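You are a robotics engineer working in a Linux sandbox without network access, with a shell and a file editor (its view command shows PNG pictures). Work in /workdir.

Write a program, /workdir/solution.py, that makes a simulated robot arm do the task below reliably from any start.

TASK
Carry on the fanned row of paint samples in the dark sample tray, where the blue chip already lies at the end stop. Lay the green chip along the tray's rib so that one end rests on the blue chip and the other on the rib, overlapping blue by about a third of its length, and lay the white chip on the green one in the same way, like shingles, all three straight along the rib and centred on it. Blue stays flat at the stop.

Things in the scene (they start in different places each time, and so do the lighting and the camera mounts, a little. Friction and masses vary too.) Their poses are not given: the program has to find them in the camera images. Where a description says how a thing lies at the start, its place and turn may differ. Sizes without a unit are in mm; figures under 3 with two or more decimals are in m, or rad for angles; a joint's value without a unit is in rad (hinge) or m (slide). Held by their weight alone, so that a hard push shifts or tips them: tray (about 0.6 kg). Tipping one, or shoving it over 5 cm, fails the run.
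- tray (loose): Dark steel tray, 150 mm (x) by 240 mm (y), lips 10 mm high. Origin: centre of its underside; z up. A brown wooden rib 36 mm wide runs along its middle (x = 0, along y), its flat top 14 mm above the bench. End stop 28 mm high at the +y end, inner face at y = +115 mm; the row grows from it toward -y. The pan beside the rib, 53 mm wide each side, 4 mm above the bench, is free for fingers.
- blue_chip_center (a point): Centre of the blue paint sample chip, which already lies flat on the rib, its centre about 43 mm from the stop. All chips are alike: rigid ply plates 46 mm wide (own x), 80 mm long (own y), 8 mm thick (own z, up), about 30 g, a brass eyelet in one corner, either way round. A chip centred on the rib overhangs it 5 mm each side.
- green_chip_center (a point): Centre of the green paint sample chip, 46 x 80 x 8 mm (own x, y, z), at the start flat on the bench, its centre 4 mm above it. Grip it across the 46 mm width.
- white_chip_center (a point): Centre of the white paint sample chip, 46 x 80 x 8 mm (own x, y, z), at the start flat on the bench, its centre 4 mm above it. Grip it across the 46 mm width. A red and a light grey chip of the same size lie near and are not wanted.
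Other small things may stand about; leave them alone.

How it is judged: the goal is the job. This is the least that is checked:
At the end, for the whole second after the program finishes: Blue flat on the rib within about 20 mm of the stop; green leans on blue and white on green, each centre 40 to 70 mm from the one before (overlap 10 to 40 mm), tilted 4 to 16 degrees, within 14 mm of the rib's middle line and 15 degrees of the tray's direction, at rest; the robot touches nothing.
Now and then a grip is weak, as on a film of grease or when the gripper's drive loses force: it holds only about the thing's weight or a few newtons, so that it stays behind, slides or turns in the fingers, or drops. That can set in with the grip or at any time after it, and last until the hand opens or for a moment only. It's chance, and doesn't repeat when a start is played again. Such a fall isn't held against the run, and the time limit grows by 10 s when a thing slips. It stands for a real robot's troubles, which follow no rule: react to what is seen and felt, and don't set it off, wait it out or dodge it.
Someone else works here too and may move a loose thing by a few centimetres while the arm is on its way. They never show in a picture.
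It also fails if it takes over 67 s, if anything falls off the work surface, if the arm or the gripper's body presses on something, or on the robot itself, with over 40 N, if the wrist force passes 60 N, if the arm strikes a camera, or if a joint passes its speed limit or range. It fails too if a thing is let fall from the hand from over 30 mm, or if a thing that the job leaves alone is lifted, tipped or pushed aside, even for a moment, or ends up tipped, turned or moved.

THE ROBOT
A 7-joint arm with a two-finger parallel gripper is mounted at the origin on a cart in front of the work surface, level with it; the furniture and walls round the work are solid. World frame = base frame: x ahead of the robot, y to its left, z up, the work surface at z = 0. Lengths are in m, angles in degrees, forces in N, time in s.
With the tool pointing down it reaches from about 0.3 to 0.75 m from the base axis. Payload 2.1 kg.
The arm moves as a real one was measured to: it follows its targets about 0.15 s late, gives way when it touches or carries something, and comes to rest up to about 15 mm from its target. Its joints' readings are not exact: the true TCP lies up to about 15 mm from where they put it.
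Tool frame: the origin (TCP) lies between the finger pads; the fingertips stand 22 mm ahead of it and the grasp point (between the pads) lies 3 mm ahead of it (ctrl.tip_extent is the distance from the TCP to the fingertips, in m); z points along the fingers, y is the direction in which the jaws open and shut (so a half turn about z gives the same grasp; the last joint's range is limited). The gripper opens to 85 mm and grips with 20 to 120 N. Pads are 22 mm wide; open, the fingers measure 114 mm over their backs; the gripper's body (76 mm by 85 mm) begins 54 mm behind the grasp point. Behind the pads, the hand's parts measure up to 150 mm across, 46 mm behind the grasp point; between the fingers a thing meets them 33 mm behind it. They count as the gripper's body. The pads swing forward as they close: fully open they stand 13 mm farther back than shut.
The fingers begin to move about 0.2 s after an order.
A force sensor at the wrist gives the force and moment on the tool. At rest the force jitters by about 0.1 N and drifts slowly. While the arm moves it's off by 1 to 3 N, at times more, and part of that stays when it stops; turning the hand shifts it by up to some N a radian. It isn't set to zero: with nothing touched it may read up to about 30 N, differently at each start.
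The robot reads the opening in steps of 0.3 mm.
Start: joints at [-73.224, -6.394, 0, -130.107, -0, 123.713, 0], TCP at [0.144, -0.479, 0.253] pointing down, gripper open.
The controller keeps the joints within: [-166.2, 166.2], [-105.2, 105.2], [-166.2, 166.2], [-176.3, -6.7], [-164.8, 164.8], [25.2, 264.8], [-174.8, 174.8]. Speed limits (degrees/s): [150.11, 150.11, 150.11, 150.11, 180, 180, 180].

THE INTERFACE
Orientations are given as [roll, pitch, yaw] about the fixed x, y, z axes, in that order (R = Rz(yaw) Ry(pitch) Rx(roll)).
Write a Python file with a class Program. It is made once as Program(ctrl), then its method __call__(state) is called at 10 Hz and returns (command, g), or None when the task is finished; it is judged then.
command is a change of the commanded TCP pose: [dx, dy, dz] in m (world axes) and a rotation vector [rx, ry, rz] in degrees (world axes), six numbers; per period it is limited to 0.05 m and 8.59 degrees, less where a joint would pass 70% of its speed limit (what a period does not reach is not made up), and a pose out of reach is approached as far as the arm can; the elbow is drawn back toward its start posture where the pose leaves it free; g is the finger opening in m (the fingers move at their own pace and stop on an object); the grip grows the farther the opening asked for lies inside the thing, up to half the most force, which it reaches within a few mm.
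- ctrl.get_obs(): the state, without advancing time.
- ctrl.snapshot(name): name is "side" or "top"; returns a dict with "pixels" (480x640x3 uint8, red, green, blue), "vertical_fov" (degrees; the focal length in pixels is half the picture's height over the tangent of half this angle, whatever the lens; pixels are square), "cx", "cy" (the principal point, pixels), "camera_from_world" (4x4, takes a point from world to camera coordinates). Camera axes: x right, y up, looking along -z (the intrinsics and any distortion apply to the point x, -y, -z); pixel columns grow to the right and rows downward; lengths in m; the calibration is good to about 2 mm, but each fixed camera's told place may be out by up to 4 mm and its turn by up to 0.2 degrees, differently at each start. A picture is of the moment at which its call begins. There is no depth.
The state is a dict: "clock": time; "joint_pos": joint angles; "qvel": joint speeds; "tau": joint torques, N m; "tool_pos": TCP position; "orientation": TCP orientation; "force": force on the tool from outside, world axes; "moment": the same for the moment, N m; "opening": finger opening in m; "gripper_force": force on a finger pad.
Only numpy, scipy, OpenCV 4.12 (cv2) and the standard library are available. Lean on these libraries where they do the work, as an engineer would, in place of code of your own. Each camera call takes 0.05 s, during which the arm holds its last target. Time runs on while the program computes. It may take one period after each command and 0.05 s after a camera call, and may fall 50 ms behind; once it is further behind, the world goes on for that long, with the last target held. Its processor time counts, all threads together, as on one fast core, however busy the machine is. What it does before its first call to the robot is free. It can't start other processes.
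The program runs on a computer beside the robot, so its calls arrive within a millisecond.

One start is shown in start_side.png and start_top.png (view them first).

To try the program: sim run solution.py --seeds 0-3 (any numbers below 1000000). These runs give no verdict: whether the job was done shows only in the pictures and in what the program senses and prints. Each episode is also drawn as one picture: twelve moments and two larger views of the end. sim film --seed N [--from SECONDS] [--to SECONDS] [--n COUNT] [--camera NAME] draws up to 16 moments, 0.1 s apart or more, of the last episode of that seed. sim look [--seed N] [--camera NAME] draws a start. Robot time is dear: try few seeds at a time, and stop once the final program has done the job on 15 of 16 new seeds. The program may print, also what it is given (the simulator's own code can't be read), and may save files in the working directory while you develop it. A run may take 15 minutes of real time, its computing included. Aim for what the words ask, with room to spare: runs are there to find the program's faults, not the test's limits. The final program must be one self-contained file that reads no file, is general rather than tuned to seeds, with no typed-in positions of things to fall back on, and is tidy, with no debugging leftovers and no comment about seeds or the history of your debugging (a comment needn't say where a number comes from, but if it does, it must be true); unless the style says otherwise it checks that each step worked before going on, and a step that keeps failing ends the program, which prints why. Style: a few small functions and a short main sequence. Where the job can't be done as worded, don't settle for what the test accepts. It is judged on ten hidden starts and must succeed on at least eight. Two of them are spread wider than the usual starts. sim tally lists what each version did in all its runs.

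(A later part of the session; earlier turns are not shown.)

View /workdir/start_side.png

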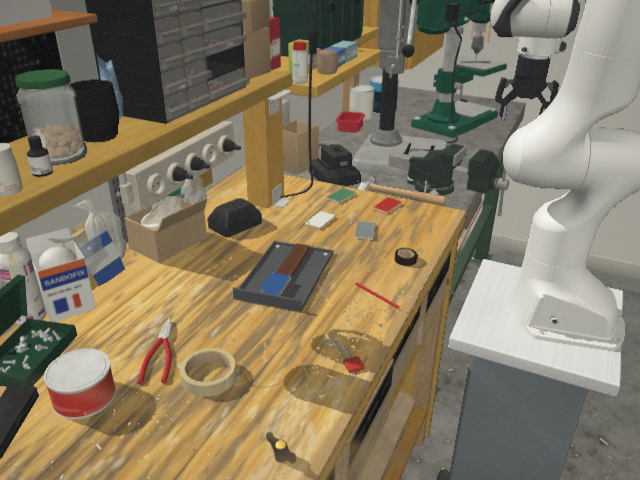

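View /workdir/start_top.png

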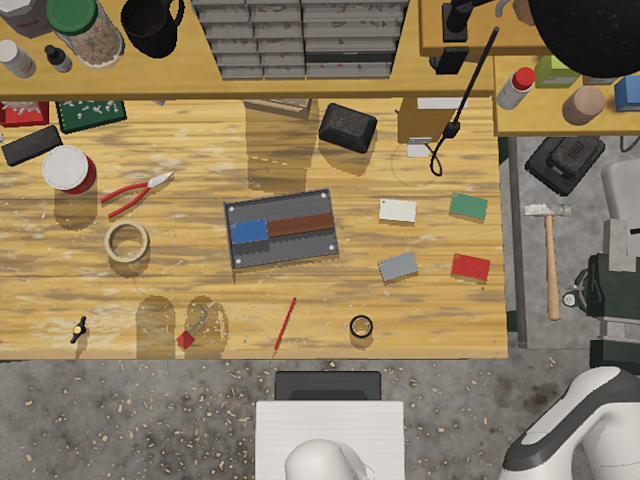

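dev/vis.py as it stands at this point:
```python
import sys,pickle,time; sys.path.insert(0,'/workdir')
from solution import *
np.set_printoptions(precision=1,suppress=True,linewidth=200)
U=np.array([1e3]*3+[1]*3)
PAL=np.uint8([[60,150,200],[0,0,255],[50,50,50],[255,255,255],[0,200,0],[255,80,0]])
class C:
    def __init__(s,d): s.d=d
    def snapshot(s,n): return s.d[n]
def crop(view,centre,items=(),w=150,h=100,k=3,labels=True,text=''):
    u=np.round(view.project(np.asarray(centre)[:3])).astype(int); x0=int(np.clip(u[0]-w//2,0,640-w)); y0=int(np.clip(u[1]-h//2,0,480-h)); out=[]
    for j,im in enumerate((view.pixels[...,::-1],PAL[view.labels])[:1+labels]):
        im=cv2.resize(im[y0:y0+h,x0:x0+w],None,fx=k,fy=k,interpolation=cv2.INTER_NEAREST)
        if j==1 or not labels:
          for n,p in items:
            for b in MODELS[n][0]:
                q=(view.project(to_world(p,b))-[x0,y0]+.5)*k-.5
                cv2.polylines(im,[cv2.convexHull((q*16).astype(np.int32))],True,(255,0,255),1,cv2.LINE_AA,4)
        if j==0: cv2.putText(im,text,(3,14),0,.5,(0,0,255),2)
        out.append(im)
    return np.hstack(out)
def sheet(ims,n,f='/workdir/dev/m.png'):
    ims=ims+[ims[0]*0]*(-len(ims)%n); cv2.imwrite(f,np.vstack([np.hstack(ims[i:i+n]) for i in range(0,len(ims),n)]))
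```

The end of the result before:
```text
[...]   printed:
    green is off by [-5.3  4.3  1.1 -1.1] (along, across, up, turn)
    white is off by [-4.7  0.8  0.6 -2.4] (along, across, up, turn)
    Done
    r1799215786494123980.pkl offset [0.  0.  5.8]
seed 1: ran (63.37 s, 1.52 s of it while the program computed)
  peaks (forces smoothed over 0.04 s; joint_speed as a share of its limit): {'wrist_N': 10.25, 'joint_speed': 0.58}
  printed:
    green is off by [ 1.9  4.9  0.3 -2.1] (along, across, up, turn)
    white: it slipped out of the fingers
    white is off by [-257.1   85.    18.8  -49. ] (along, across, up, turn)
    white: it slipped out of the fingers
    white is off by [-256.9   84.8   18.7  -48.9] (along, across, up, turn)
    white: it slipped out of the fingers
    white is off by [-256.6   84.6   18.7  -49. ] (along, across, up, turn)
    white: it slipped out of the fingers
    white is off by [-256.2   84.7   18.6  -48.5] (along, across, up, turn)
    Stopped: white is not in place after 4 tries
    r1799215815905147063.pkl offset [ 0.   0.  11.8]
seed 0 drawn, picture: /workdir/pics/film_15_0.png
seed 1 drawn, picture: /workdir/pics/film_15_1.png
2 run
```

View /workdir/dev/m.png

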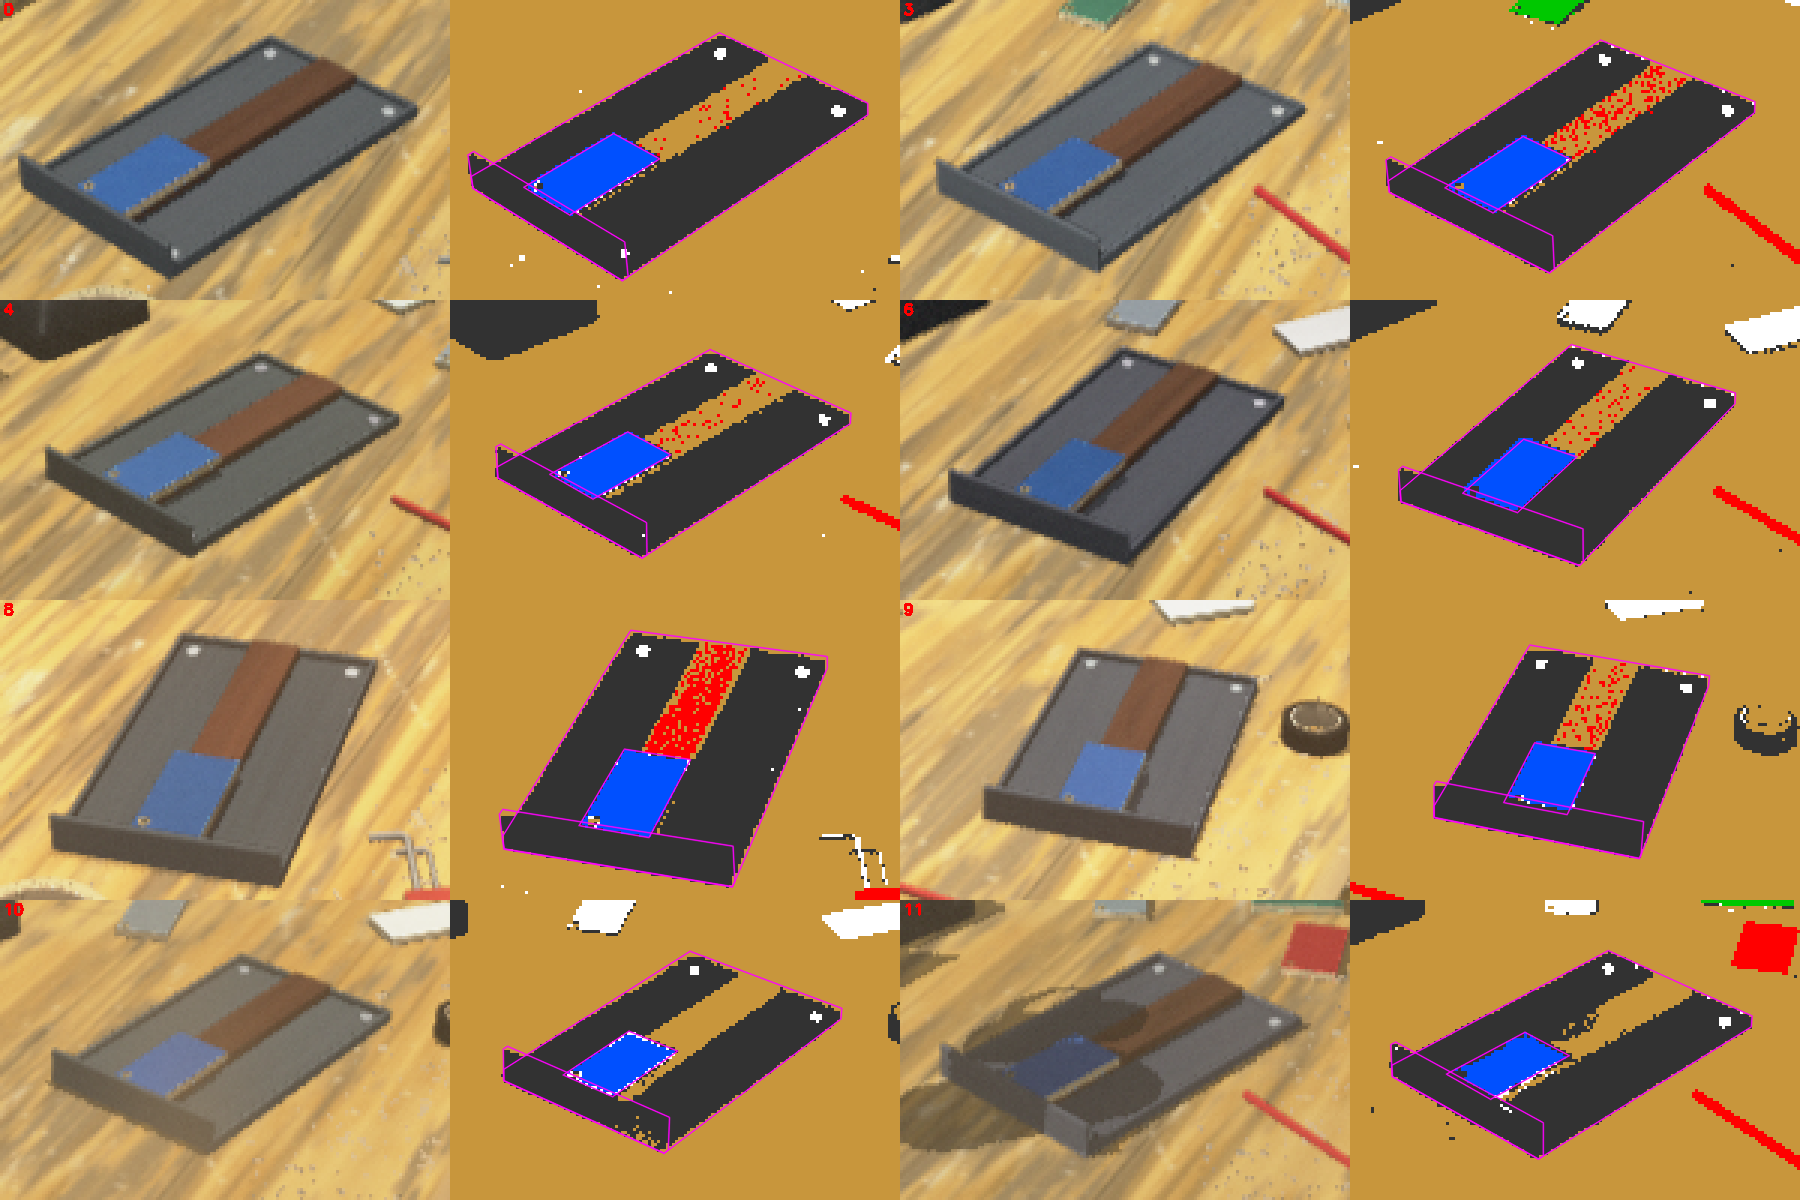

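```bash
cd /workdir/dev; cat > an.py <<'E'
from vis import *
import glob
def load(k): return pickle.load(open(sorted(glob.glob('/workdir/dev/r1*.pkl'))[k],'rb'))
if __name__=='__main__':
  ims=[]
  for k in map(int,sys.argv[1].split(',')):
    log,shots,fits=load(k); last=None; print('==',k)
    if 'p' in sys.argv[2]:
        print(' '.join(f"{l['clock']:.1f}:{l['ph']}" for l,m in zip(log,[{'ph':0}]+log) if l['ph']!=m['ph']))
    if 'l' in sys.argv[2]:
        for l in log:
            if float(sys.argv[3])<=l['clock']<=float(sys.argv[4]): print(round(l['clock'],1),l['ph'],l['goal']*U,(l['pose']-l['goal'])*U,l['force']-log[0]['force'],round(l['opening']*1e3,1),round(l['gripper_force']))
    for j,f in enumerate(fits):
        if f['where'] in('pick','lay','slot') or (f['where']=='look' and f['name']!='tray' and (j+1==len(fits) or fits[j+1]['name']!=f['name'])):
            if 'f' in sys.argv[2]: print(round(f['t'],1),f['where'],f['name'],f['pose']*U,'d',(f['pose']-f['start'])*U,round(f['match'],2),'hand',f['hand']*U)
            if f['name']!='tray' and f['pose'][2]>(.012 if f['where']=='look' else 0):
                for i,sh in f['views']: ims.append(crop(View(shots[i][1],sh),f['pose'],[(f['name'],f['pose'])],w=70,h=56,k=4,text=f"{k} {f['t']:.1f} {f['where']} {f['match']:.2f}"))
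  sheet(ims,3)
E
python3 an.py 0,1 pf; python3 an.py 1 l 22 31 ; python3 an.py 0,1 x
```

View /workdir/dev/m.png

```text
== 0
0.0:pick/travel/move 2.1:pick/settle/wait 3.3:pick/move 4.0:pick/touch_down 5.0:pick/touch_down/stop/wait 5.1:pick/move 5.4:pick/settle/wait 6.3:pick/wait 6.9:pick/move 7.5:lay/travel/move 9.6:lay/settle/wait 10.6:lay/move 11.0:lay/settle/wait 11.8:lay/touch_down 12.3:lay/touch_down/stop/wait 12.4:lay/move 13.0:lay/settle/wait 14.1:lay/touch_down 15.2:lay/touch_down/stop/wait 15.3:lay/move 15.7:lay/settle/wait 16.9:lay/touch_down 18.0:lay/touch_down/stop/wait 18.1:lay/move 18.6:lay/settle/wait 19.8:lay/touch_down 20.7:lay/touch_down/stop/wait 20.8:park/wait 21.3:park/move 21.8:park/travel/move 23.4:park/wait 23.5:pick/travel/move 25.4:pick/settle/wait 26.4:pick/move 26.9:pick/touch_down 28.2:pick/touch_down/stop/wait 28.3:pick/move 28.6:pick/settle/wait 29.6:pick/wait 30.2:pick/move 30.8:lay/travel/move 32.4:lay/settle/wait 33.6:lay/move 34.0:lay/settle/wait 34.9:lay/touch_down 35.4:lay/touch_down/stop/wait 35.5:lay/move 36.0:lay/settle/wait 36.8:lay/touch_down 38.0:lay/touch_down/stop/wait 38.1:lay/move 38.5:lay/settle/wait 39.5:lay/touch_down 40.6:lay/touch_down/stop/wait 40.8:lay/move 41.2:lay/settle/wait 42.2:lay/touch_down 43.2:lay/touch_down/stop/wait 43.3:park/wait 43.8:park/move 44.3:park/travel/move 45.8:park/wait 45.9:
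3.3 pick green [ 411.8 -281.6    8.     0.     0.     8.3] d [ 0.1 -0.8  0.   0.   0.   0.2] 0.83 hand [ 414.  -283.4   44.7   -0.5   -0.1    8.6]
10.6 lay green [535.  223.2  53.4   0.   -8.6  73.3] d [-3.   6.6  0.   0.   0.   0. ] 0.56 hand [538.3 217.8  48.9   0.1  -8.1  73.3]
10.6 slot tray [532.  196.8   0.    0.    0.   73.9] d [-0.1 -0.6  0.   0.   0.   0.1] 0.92 hand [538.3 217.8  48.9   0.1  -8.1  73.3]
12.4 lay green [539.8 214.8  28.    0.   -8.6  73.2] d [ 2.3 -2.7  0.   0.   0.   0. ] 0.6 hand [540.8 212.1  25.6   0.   -8.6  73.2]
12.4 slot tray [532.1 196.5   0.    0.    0.   73.9] d [-0.1 -1.   0.   0.   0.   0.2] 0.92 hand [540.8 212.1  25.6   0.   -8.6  73.2]
15.3 lay green [532.3 215.7  28.    0.   -8.6  73.2] d [0.1 0.3 0.  0.  0.  0. ] 0.59 hand [533.3 212.6  25.6   0.4  -8.3  73.2]
15.3 slot tray [531.9 196.7   0.    0.    0.   73.9] d [-0.3 -0.7  0.   0.   0.   0.1] 0.92 hand [533.3 212.6  25.6   0.4  -8.3  73.2]
18.1 lay green [531.9 215.5  28.    0.   -8.6  73.2] d [-0.2 -0.2  0.   0.   0.   0. ] 0.58 hand [533.1 212.6  25.7   0.7  -8.3  73.2]
18.1 slot tray [531.8 196.8   0.    0.    0.   73.8] d [-0.4 -0.7  0.   0.   0.   0. ] 0.92 hand [533.1 212.6  25.7   0.7  -8.3  73.2]
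23.5 look green [532.2 215.3  28.3  -3.6  -7.4  72.1] d [0. 0. 0. 0. 0. 0.] 0.88 hand [283.   -0.9 184.9  -1.1  -0.6  51.1]
26.4 pick white [ 503.4 -220.7    8.     0.     0.   105.1] d [-0.  -0.1  0.   0.   0.  -0.3] 0.87 hand [ 506.9 -218.3   51.5   -0.5   -0.6  106.2]
33.6 lay white [519.  165.3  50.9   0.   -8.6  73.2] d [-4.9  2.6  0.   0.   0.   0. ] 0.67 hand [524.3 163.8  46.6  -0.5  -8.8  73.2]
33.6 slot tray [531.6 196.6   0.    0.    0.   73.3] d [-0.5 -0.7  0.   0.   0.  -0.5] 0.86 hand [524.3 163.8  46.6  -0.5  -8.8  73.2]
35.5 lay white [524.4 160.6  28.    0.   -8.6  73.2] d [ 1.6 -2.3  0.   0.   0.   0. ] 0.65 hand [528.  161.5  25.7   0.1  -8.7  73.2]
35.5 slot tray [531.9 196.4   0.    0.    0.   73.6] d [-0.3 -0.9  0.   0.   0.  -0.1] 0.87 hand [528.  161.5  25.7   0.1  -8.7  73.2]
38.1 lay white [516.6 161.2  28.    0.   -8.6  73.2] d [-0.1 -0.   0.   0.   0.   0. ] 0.65 hand [520.3 162.1  25.7   0.3  -8.4  73.2]
38.1 slot tray [531.6 196.7   0.    0.    0.   73.3] d [-0.6 -0.7  0.   0.   0.  -0.4] 0.86 hand [520.3 162.1  25.7   0.3  -8.4  73.2]
40.8 lay white [514.8 161.2  28.    0.   -8.6  73. ] d [0.2 0.1 0.  0.  0.  0. ] 0.66 hand [518.3 162.1  25.9   0.8  -8.3  73. ]
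40.8 slot tray [531.6 196.5   0.    0.    0.   73.3] d [-0.6 -0.9  0.   0.   0.  -0.5] 0.87 hand [518.3 162.1  25.9   0.8  -8.3  73. ]
45.9 look green [533.8 215.9  28.7  -3.3  -7.2  73.3] d [ 0.   0.1  0.   0.   0.2 -0.1] 0.62 hand [282.   -1.2 185.4  -1.2  -0.5  55.6]
45.9 look white [518.9 159.1  27.9  -5.3  -6.2  70.8] d [-0.  -0.1 -0.1  0.  -0.   0. ] 0.91 hand [282.   -1.2 185.4  -1.2  -0.5  55.6]
== 1
0.0:pick/travel/move 3.5:pick/settle/wait 4.7:pick/move 5.2:pick/touch_down 6.2:pick/touch_down/stop/wait 6.3:pick/move 6.7:pick/settle/wait 7.7:pick/wait 8.2:pick/move 8.8:lay/travel/move 11.2:lay/settle/wait 12.4:lay/move 12.9:lay/settle/wait 14.1:lay/touch_down 14.6:lay/touch_down/stop/wait 14.7:lay/move 15.2:lay/settle/wait 16.1:lay/touch_down 17.1:lay/touch_down/stop/wait 17.1:lay/move 17.7:lay/settle/wait 18.8:lay/touch_down 19.9:lay/touch_down/stop/wait 20.0:lay/move 20.4:lay/settle/wait 21.4:lay/touch_down 22.4:lay/touch_down/stop/wait 22.6:park/wait 23.1:park/move 23.6:park/travel/move 24.9:park/wait 25.1:pick/travel/move 26.9:pick/settle/wait 28.1:pick/move 28.7:pick/touch_down 29.7:pick/touch_down/stop/wait 29.8:pick/move 30.1:pick/settle/wait 31.3:pick/wait 31.9:park/wait 32.4:park/move 32.9:park/travel/move 34.4:park/wait 34.5:pick/travel/move 36.3:pick/settle/wait 37.0:pick/move 37.5:pick/touch_down 38.7:pick/touch_down/stop/wait 38.8:pick/move 39.1:pick/settle/wait 40.3:pick/wait 40.9:park/wait 41.4:park/move 41.9:park/travel/move 43.4:park/wait 43.5:pick/travel/move 45.4:pick/settle/wait 46.1:pick/move 46.6:pick/touch_down 47.8:pick/touch_down/stop/wait 47.9:pick/move 48.2:pick/settle/wait 49.4:pick/wait 50.0:park/wait 50.5:park/move 51.0:park/travel/move 52.5:park/wait 52.6:pick/travel/move 54.4:pick/settle/wait 55.1:pick/move 55.7:pick/touch_down 56.9:pick/touch_down/stop/wait 57.0:pick/move 57.3:pick/settle/wait 58.5:pick/wait 59.1:park/wait 59.6:park/move 60.1:park/travel/move 61.6:park/wait 61.7:
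4.7 pick green [611.9 -77.3   8.    0.    0.  168.9] d [ 0.5 -0.2  0.   0.   0.   1.5] 0.82 hand [611.9 -78.3  45.3  -0.2  -3.5 -12.7]
12.4 lay green [503.1 116.3  53.    0.   -8.6 104.8] d [-5.1  4.6  0.   0.   0.   0. ] 0.78 hand [507.9 112.8  49.   -0.1   4.7 -75.2]
12.4 slot tray [513.1  92.5   0.    0.    0.  105.6] d [ 0.2 -0.9  0.   0.   0.   0.1] 0.88 hand [507.9 112.8  49.   -0.1   4.7 -75.2]
14.7 lay green [511.8 105.8  28.    0.   -8.6 105.7] d [ 2.5 -4.1  0.   0.   0.   0. ] 0.8 hand [514.1 106.4  26.8   0.3   4.5 -74.3]
14.7 slot tray [513.3  92.4   0.    0.    0.  105.6] d [ 0.4 -1.   0.   0.   0.   0.2] 0.85 hand [514.1 106.4  26.8   0.3   4.5 -74.3]
17.1 lay green [503.7 107.5  28.    0.   -8.6 105.4] d [ 0.4 -1.8  0.   0.   0.   0. ] 0.79 hand [505.6 109.9  28.   -0.6   4.8 -74.6]
17.1 slot tray [513.4  92.5   0.    0.    0.  105.7] d [ 0.5 -0.9  0.   0.   0.   0.3] 0.84 hand [505.6 109.9  28.   -0.6   4.8 -74.6]
20.0 lay green [503.7 108.8  28.    0.   -8.6 105.4] d [ 0.1 -0.   0.   0.   0.   0. ] 0.8 hand [505.5 111.3  28.2  -0.6   4.7 -74.6]
20.0 slot tray [513.4  92.4   0.    0.    0.  105.7] d [ 0.5 -1.   0.   0.   0.   0.3] 0.84 hand [505.5 111.3  28.2  -0.6   4.7 -74.6]
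25.1 look green [503.3 110.1  28.6  -2.5  -7.6 103.3] d [ 0.1 -0.1 -0.1 -0.  -0.1  0. ] 0.9 hand [280.8  -0.8 186.3   1.4  -0.4 -87.1]
28.1 pick white [ 508.3 -211.1    8.     0.     0.    56.4] d [-0.3 -0.3  0.   0.   0.   0. ] 0.88 hand [ 505.2 -207.    54.     0.     0.4 -124.6]
34.5 look green [503.3 110.1  28.6  -2.5  -7.5 103.3] d [ 0.  -0.  -0.   0.4  0.  -0. ] 0.9 hand [ 281.1   -1.3  186.2    1.7   -0.2 -100.6]
37.0 pick white [ 508.9 -210.9    8.     0.     0.    56.6] d [0.2 0.  0.  0.  0.  0.2] 0.87 hand [ 506.9 -210.1   56.8   -0.3   -0.3 -124.2]
43.5 look green [503.3 110.1  28.5  -2.4  -7.5 103.2] d [ 0.  -0.   0.   0.2  0.  -0.1] 0.9 hand [ 281.1   -1.1  186.2    1.7   -0.2 -100.7]
46.1 pick white [ 509.1 -210.3    8.     0.     0.    56.7] d [0.3 0.4 0.  0.  0.  0.2] 0.86 hand [ 507.2 -209.5   56.9   -0.3   -0.3 -124.1]
52.6 look green [503.3 110.1  28.6  -2.4  -7.5 103.3] d [-0.   0.1  0.   0.1 -0.  -0.1] 0.9 hand [ 281.1   -1.2  186.2    1.7   -0.2 -100.6]
55.1 pick white [ 509.1 -210.     8.     0.     0.    56.7] d [0.2 0.3 0.  0.  0.  0.2] 0.87 hand [ 507.3 -209.    56.9   -0.3   -0.3 -124.2]
61.7 look green [503.4 110.1  28.6  -2.5  -7.5 103.3] d [0. 0. 0. 0. 0. 0.] 0.9 hand [ 281.1   -1.3  186.2    1.7   -0.2 -100.7]
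61.7 look white [ 508.8 -209.9    8.2   -2.2    1.1   56.2] d [0. 0. 0. 0. 0. 0.] 0.89 hand [ 281.1   -1.3  186.2    1.7   -0.2 -100.7]
== 1
22.1 lay/touch_down [510.3 112.2  24.7   0.    4.6 -74.5] [-3.  -0.6  7.4 -0.2 -0.   0. ] [ 0.3 -0.3 -0.3] 43.7 61
22.1 lay/touch_down [510.3 112.2  23.2   0.    4.6 -74.5] [-3.5 -0.6  8.  -0.3 -0.  -0. ] [ 0.3  0.1 -0.4] 43.7 61
22.2 lay/touch_down [510.3 112.2  21.7   0.    4.6 -74.5] [-4.4 -0.8  8.1 -0.5  0.  -0. ] [ 0.7  0.  -0.1] 43.7 61
22.4 lay/touch_down [510.3 112.2  20.2   0.    4.6 -74.5] [-5.3 -0.9  8.  -0.6  0.  -0. ] [ 0.1 -0.1  1.2] 43.7 61
22.4 lay/touch_down/stop/wait [510.3 112.2  28.1   0.    4.6 -74.5] [-5.2 -0.9  0.  -0.6  0.  -0. ] [-0.3  0.1  2.4] 43.7 61
22.6 park/wait [510.3 112.2  28.1   0.    4.6 -74.5] [-5.2 -0.9  0.  -0.6  0.  -0. ] [-0.7 -0.   2.5] 43.7 61
22.6 park/wait [510.3 112.2  28.1   0.    4.6 -74.5] [-4.2 -0.7  0.6 -0.5  0.  -0. ] [-0.3 -0.3 -0.1] 43.7 61
22.8 park/wait [510.3 112.2  28.1   0.    4.6 -74.5] [-2.7 -0.4  1.5 -0.4  0.  -0. ] [ 0.5 -0.1 -0.3] 43.7 61
22.9 park/wait [510.3 112.2  28.1   0.    4.6 -74.5] [-2.3 -0.3  1.8 -0.3  0.  -0. ] [ 0.3 -0.1  0. ] 57.0 0
22.9 park/wait [510.3 112.2  28.1   0.    4.6 -74.5] [-2.3 -0.3  1.8 -0.3  0.  -0. ] [0.2 0.1 0.2] 64.1 0
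23.1 park/move [510.3 112.2  31.4   0.    4.6 -74.5] [-2.3 -0.3 -1.6 -0.3  0.  -0. ] [ 0.1  0.1 -0.1] 64.1 0
23.1 park/move [510.3 112.2  40.2   0.    4.6 -74.5] [ -2.3  -0.3 -10.3  -0.3   0.   -0. ] [-0.1  0.   0.1] 64.1 0
23.2 park/move [510.3 112.2  51.    0.    4.6 -74.5] [ -1.6  -0.2 -20.7  -0.3   0.   -0. ] [-0.2 -0.2 -0.3] 64.1 0
23.4 park/move [510.3 112.2  59.8   0.    4.6 -74.5] [  1.4   0.3 -26.7   0.1  -0.    0. ] [-0.9 -0.4 -0.6] 64.1 0
23.4 park/move [510.3 112.2  63.1   0.    4.6 -74.5] [  6.1   1.1 -22.8   0.9  -0.1   0. ] [-0.2  0.3 -0.4] 64.1 0
23.6 park/travel/move [507.6 110.8  64.6   0.    4.6 -74.7] [ 11.2   3.3 -13.8   1.3  -0.    0.2] [ 0.  -0.1 -0.1] 64.1 0
23.6 park/travel/move [499.4 106.6  68.9   0.    4.4 -75.2] [19.1  8.1 -7.8  1.3  0.2  0.7] [-0.8  0.   0.5] 64.1 0
23.8 park/travel/move [486.3  99.9  75.9   0.    4.1 -75.9] [29.8 14.9 -8.3  0.9  0.6  1.3] [ 0.6 -0.   0.6] 64.1 0
23.9 park/travel/move [468.9  91.   85.1   0.    3.8 -76.9] [ 40.9  21.9 -15.7   0.4   1.    2.1] [0.8 0.3 0. ] 64.1 0
23.9 park/travel/move [448.   80.4  96.2   0.    3.3 -78. ] [ 50.9  26.8 -25.8  -0.2   1.3   2.7] [ 0.9  1.5 -0.5] 64.1 0
24.1 park/travel/move [424.7  68.6 108.5   0.    2.8 -79.4] [ 59.4  29.5 -34.   -0.8   1.4   3.2] [ 0.9  1.3 -0.8] 64.1 0
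24.1 park/travel/move [400.2  56.1 121.6   0.    2.3 -80.7] [ 65.1  30.4 -37.9  -1.1   1.5   3.5] [0.3 0.5 0.1] 64.1 0
24.2 park/travel/move [375.7  43.6 134.6   0.    1.8 -82.1] [ 67.   30.2 -37.3  -1.4   1.5   3.6] [ 1.4 -0.5  0.7] 64.1 0
24.4 park/travel/move [352.4  31.7 146.9   0.    1.3 -83.4] [ 64.4  29.  -33.3  -1.5   1.5   3.6] [ 0.6 -2.4 -0.4] 64.1 0
24.4 park/travel/move [331.5  21.1 158.    0.    0.9 -84.6] [ 57.6  26.6 -27.5  -1.6   1.4   3.3] [ 0.7 -0.7  1. ] 64.1 0
24.6 park/travel/move [314.   12.2 167.2   0.    0.5 -85.6] [ 47.3  23.1 -21.   -1.5   1.2   2.9] [-0.1 -0.5 -0.4] 64.1 0
24.6 park/travel/move [300.9   5.6 174.2   0.    0.2 -86.3] [ 34.8  18.6 -14.3  -1.3   0.9   2.4] [-0.9  1.2 -0.7] 64.1 0
24.8 park/travel/move [292.8   1.4 178.5   0.    0.1 -86.8] [21.  13.1 -7.6 -0.9  0.6  1.7] [ 0.6  0.7 -1.8] 64.1 0
24.9 park/travel/move [290.    0.  180.    0.    0.  -86.9] [ 6.9  7.  -1.  -0.3  0.2  0.9] [-0.7 -0.2  1.1] 64.1 0
24.9 park/wait [290.    0.  180.    0.    0.  -86.9] [-4.2  1.8  4.1  0.5 -0.2  0.2] [-0.8 -0.  -0.2] 64.1 0
25.1 pick/travel/move [292.4  -2.3 178.6   0.    0.  -87.3] [-11.5   1.5   7.7   1.4  -0.4   0.2] [-1.  -0.3  0.5] 64.1 0
25.5 pick/travel/move [299.3  -9.  174.5   0.    0.  -88.5] [-21.    7.7  11.3   1.8  -0.5   1.2] [0.  0.3 0.3] 64.1 0
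25.6 pick/travel/move [310.6 -19.9 167.9   0.    0.  -90.4] [-32.8  18.1  16.8   1.6  -0.5   2.9] [-0.1  0.6  0.6] 64.1 0
25.7 pick/travel/move [325.7 -34.6 159.    0.    0.  -93. ] [-45.8  29.4  23.1   1.5  -0.5   4.9] [-0.7  0.  -0.2] 70.5 0
25.8 pick/travel/move [343.9 -52.2 148.3   0.    0.  -96.1] [-54.4  39.5  30.7   2.   -0.4   6.8] [-1.8  1.2 -0. ] 70.5 0
25.9 pick/travel/move [364.5 -72.2 136.2   0.    0.  -99.6] [-59.7  47.3  38.2   2.5  -0.1   8.3] [-0.5  1.   0.3] 70.5 0
26.0 pick/travel/move [ 386.6  -93.5  123.2    0.     0.  -103.3] [-62.1  52.6  44.    2.5   0.2   9.3] [-1.5  0.6  1.3] 70.5 0
26.1 pick/travel/move [ 409.1 -115.3  109.9    0.     0.  -107.2] [-61.7  54.8  46.7   2.    0.5   9.9] [0.1 0.8 0.7] 70.5 0
26.2 pick/travel/move [ 431.2 -136.7   97.     0.     0.  -110.9] [-58.9  53.1  44.9   1.1   0.3  10.1] [0.6 0.3 0.1] 70.5 0
26.3 pick/travel/move [ 451.8 -156.6   84.9    0.     0.  -114.4] [-54.2  48.   38.4  -0.1  -0.1   9.9] [ 1.  -0.  -0.9] 70.5 0
26.4 pick/travel/move [ 470.  -174.3   74.1    0.     0.  -117.5] [-47.6  42.   28.3  -1.2  -0.5   9.1] [-1.8 -1.1 -0.8] 70.5 0
26.5 pick/travel/move [ 485.1 -188.9   65.3    0.     0.  -120.1] [-39.6  35.1  16.9  -1.9  -0.7   7.8] [-0.6 -0.1 -1.6] 70.5 0
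26.6 pick/travel/move [ 496.4 -199.8   58.6    0.     0.  -122. ] [-30.3  27.4   6.4  -2.2  -0.8   6.2] [-0.2 -0.  -1.8] 70.5 0
26.7 pick/travel/move [ 503.3 -206.6   54.5    0.     0.  -123.2] [-20.   18.8  -1.6  -2.2  -0.9   4.2] [-1.5 -1.  -0. ] 70.5 0
26.8 pick/travel/move [ 505.7 -208.9   53.1    0.     0.  -123.6] [-8.8  9.1 -7.1 -1.8 -0.8  2.1] [-0.9 -0.9 -0.4] 70.5 0
26.9 pick/settle/wait [ 505.7 -208.9   53.1    0.     0.  -123.6] [ 0.4  0.9 -9.5 -1.4 -0.7  0.3] [-0.9 -0.9  0.4] 70.5 0
27.0 pick/settle/wait [ 505.7 -208.9   53.1    0.     0.  -123.6] [ 4.9 -3.2 -8.7 -1.  -0.6 -0.8] [-0.4 -0.4  0.1] 70.5 0
27.1 pick/settle/wait [ 505.7 -208.9   53.1    0.     0.  -123.6] [ 6.  -3.8 -7.4 -0.8 -0.5 -1.2] [-1.4 -0.7  0.2] 70.5 0
27.2 pick/settle/wait [ 505.7 -208.9   53.1    0.     0.  -123.6] [ 7.2 -3.  -6.  -0.7 -0.4 -1.2] [-0.9 -0.2 -0.1] 70.5 0
27.3 pick/settle/wait [ 505.7 -208.9   53.1    0.     0.  -123.6] [ 7.7 -2.1 -4.2 -0.6 -0.2 -1.2] [-0.9 -0.4  0. ] 70.5 0
27.4 pick/settle/wait [ 505.7 -208.9   53.1    0.     0.  -123.6] [ 6.6 -1.1 -2.6 -0.5 -0.1 -1.2] [-0.9 -0.   0.1] 70.5 0
27.5 pick/settle/wait [ 505.7 -208.9   53.1    0.     0.  -123.6] [ 4.7 -0.2 -1.3 -0.4  0.1 -1.3] [-0.9 -0.5  0.4] 70.5 0
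27.6 pick/settle/wait [ 505.7 -208.9   53.1    0.     0.  -123.6] [ 2.6  0.7 -0.3 -0.3  0.3 -1.4] [-0.9  0.   0.3] 70.5 0
27.7 pick/settle/wait [ 505.7 -208.9   53.1    0.     0.  -123.6] [ 1.1  1.6  0.5 -0.2  0.4 -1.4] [-1.  -0.2  0.3] 70.5 0
27.8 pick/settle/wait [ 505.7 -208.9   53.1    0.     0.  -123.6] [ 0.2  2.3  0.9 -0.1  0.5 -1.4] [-1.4 -0.2  0.3] 70.5 0
27.9 pick/settle/wait [ 505.7 -208.9   53.1    0.     0.  -123.6] [-0.2  2.6  1.  -0.1  0.6 -1.4] [-1.1 -0.1 -0.1] 70.5 0
28.0 pick/settle/wait [ 505.7 -208.9   53.1    0.     0.  -123.6] [-0.3  2.4  0.9  0.   0.5 -1.2] [-0.8 -0.2  0.1] 70.5 0
28.1 pick/move [ 505.7 -208.9   50.     0.     0.  -123.6] [-0.5  1.9  3.9  0.   0.4 -1. ] [-0.7 -0.1  0.2] 70.5 0
28.3 pick/move [ 505.7 -208.9   41.9    0.     0.  -123.6] [-0.8  1.2 12.   0.1  0.3 -0.7] [-1.  -0.3 -0.1] 70.5 0
28.4 pick/move [ 505.7 -208.9   31.8    0.     0.  -123.6] [-1.2  1.1 21.8  0.1  0.2 -0.5] [-0.3 -0.5  0.2] 70.5 0
28.5 pick/move [ 505.7 -208.9   23.7    0.     0.  -123.6] [-2.6  1.6 27.6  0.1  0.2 -0.3] [-0.7 -0.3  1. ] 70.5 0
28.6 pick/move [ 505.7 -208.9   20.6    0.     0.  -123.6] [-4.4  2.2 23.8  0.1  0.1 -0.2] [-0.9 -0.9  1. ] 70.5 0
28.7 pick/touch_down [ 505.7 -208.9   18.6    0.     0.  -123.6] [-5.3  2.3 15.2  0.1  0.  -0. ] [-0.9 -0.4  0.5] 70.5 0
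28.8 pick/touch_down [ 505.7 -208.9   16.6    0.     0.  -123.6] [-5.8  2.2  6.6  0.1 -0.   0.1] [-1.1 -0.1  0.1] 70.5 0
28.9 pick/touch_down [ 505.7 -208.9   14.6    0.     0.  -123.6] [-5.2  1.9  2.4  0.2 -0.1  0.1] [-1.2  0.  -0.2] 70.5 0
29.0 pick/touch_down [ 505.7 -208.9   12.6    0.     0.  -123.6] [-3.   1.1  3.2  0.3 -0.1  0.2] [-1.  -0.4  0. ] 70.5 0
29.1 pick/touch_down [ 505.7 -208.9   10.6    0.     0.  -123.6] [-0.6  0.1  5.6  0.5  0.   0.2] [-0.8 -0.2 -0. ] 70.5 0
29.2 pick/touch_down [ 505.7 -208.9    8.6    0.     0.  -123.6] [ 0.4 -0.3  6.9  0.5  0.1  0.2] [-1.   0.1  0.1] 70.5 0
29.3 pick/touch_down [ 505.7 -208.9    6.6    0.     0.  -123.6] [ 0.4 -0.3  6.8  0.3  0.   0.2] [-1.3 -0.  -0. ] 70.5 0
29.4 pick/touch_down [ 505.7 -208.9    4.6    0.     0.  -123.6] [ 0.1 -0.2  6.2  0.1  0.   0.2] [-0.8 -0.2  0.2] 70.5 0
29.5 pick/touch_down [ 505.7 -208.9    2.6    0.     0.  -123.6] [-0.2 -0.1  5.9 -0.1 -0.   0.2] [-0.9 -0.2  0.3] 70.5 0
29.6 pick/touch_down [ 505.7 -208.9    0.6    0.     0.  -123.6] [-0.2 -0.   5.9 -0.2 -0.   0.2] [-0.6 -0.   1. ] 70.5 1
29.7 pick/touch_down/stop/wait [ 505.7 -208.9    6.3    0.     0.  -123.6] [ 0.7 -0.7  0.  -0.   0.   0.2] [-1.4  0.   2.9] 70.5 1
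29.8 pick/move [ 505.7 -208.9    7.8    0.     0.  -123.6] [ 1.  -0.8 -1.7  0.   0.   0.3] [-1.9 -0.2  3.7] 70.5 2
29.9 pick/move [ 505.7 -208.9   11.     0.     0.  -123.6] [ 1.4 -1.  -4.6  0.1  0.   0.3] [-1.2 -0.1  1.1] 70.5 0
30.0 pick/move [ 505.7 -208.9   12.5    0.     0.  -123.6] [ 1.9 -0.9 -5.9  0.1  0.1  0.4] [-1.  -0.1 -0. ] 70.5 0
30.1 pick/settle/wait [ 505.7 -208.9   12.5    0.     0.  -123.6] [ 2.6 -1.  -5.5  0.2  0.1  0.4] [-1.1 -0.2  0.3] 70.5 0
30.2 pick/settle/wait [ 505.7 -208.9   12.5    0.     0.  -123.6] [ 3.7 -1.4 -4.9  0.3  0.1  0.5] [-1.4 -0.2  0. ] 70.5 0
30.3 pick/settle/wait [ 505.7 -208.9   12.5    0.     0.  -123.6] [ 4.  -1.7 -4.5  0.4  0.1  0.5] [-1.3  0.  -0.1] 70.5 0
30.4 pick/settle/wait [ 505.7 -208.9   12.5    0.     0.  -123.6] [ 4.3 -1.8 -4.   0.4  0.1  0.5] [-0.9  0.1 -0.1] 70.5 0
30.5 pick/settle/wait [ 505.7 -208.9   12.5    0.     0.  -123.6] [ 4.7 -2.1 -3.2  0.5  0.1  0.5] [-0.8 -0.  -0.3] 70.5 0
30.6 pick/settle/wait [ 505.7 -208.9   12.5    0.     0.  -123.6] [ 5.3 -2.3 -2.2  0.6  0.2  0.5] [-1.  -0.   0.1] 70.5 0
30.7 pick/settle/wait [ 505.7 -208.9   12.5    0.     0.  -123.6] [ 5.7 -2.5 -1.3  0.7  0.2  0.5] [-1.1 -0.1  0. ] 70.5 0
30.8 pick/settle/wait [ 505.7 -208.9   12.5    0.     0.  -123.6] [ 5.8 -2.4 -0.8  0.7  0.2  0.5] [-1.1 -0.1 -0.1] 70.5 0
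30.9 pick/settle/wait [ 505.7 -208.9   12.5    0.     0.  -123.6] [ 4.9 -2.1 -0.7  0.7  0.2  0.5] [-1.1 -0.3  0.1] 70.5 0
31.0 pick/settle/wait [ 505.7 -208.9   12.5    0.     0.  -123.6] [ 3.8 -1.6 -0.7  0.6  0.2  0.5] [-0.8 -0.3 -0.2] 70.5 0
== 0
== 1
```

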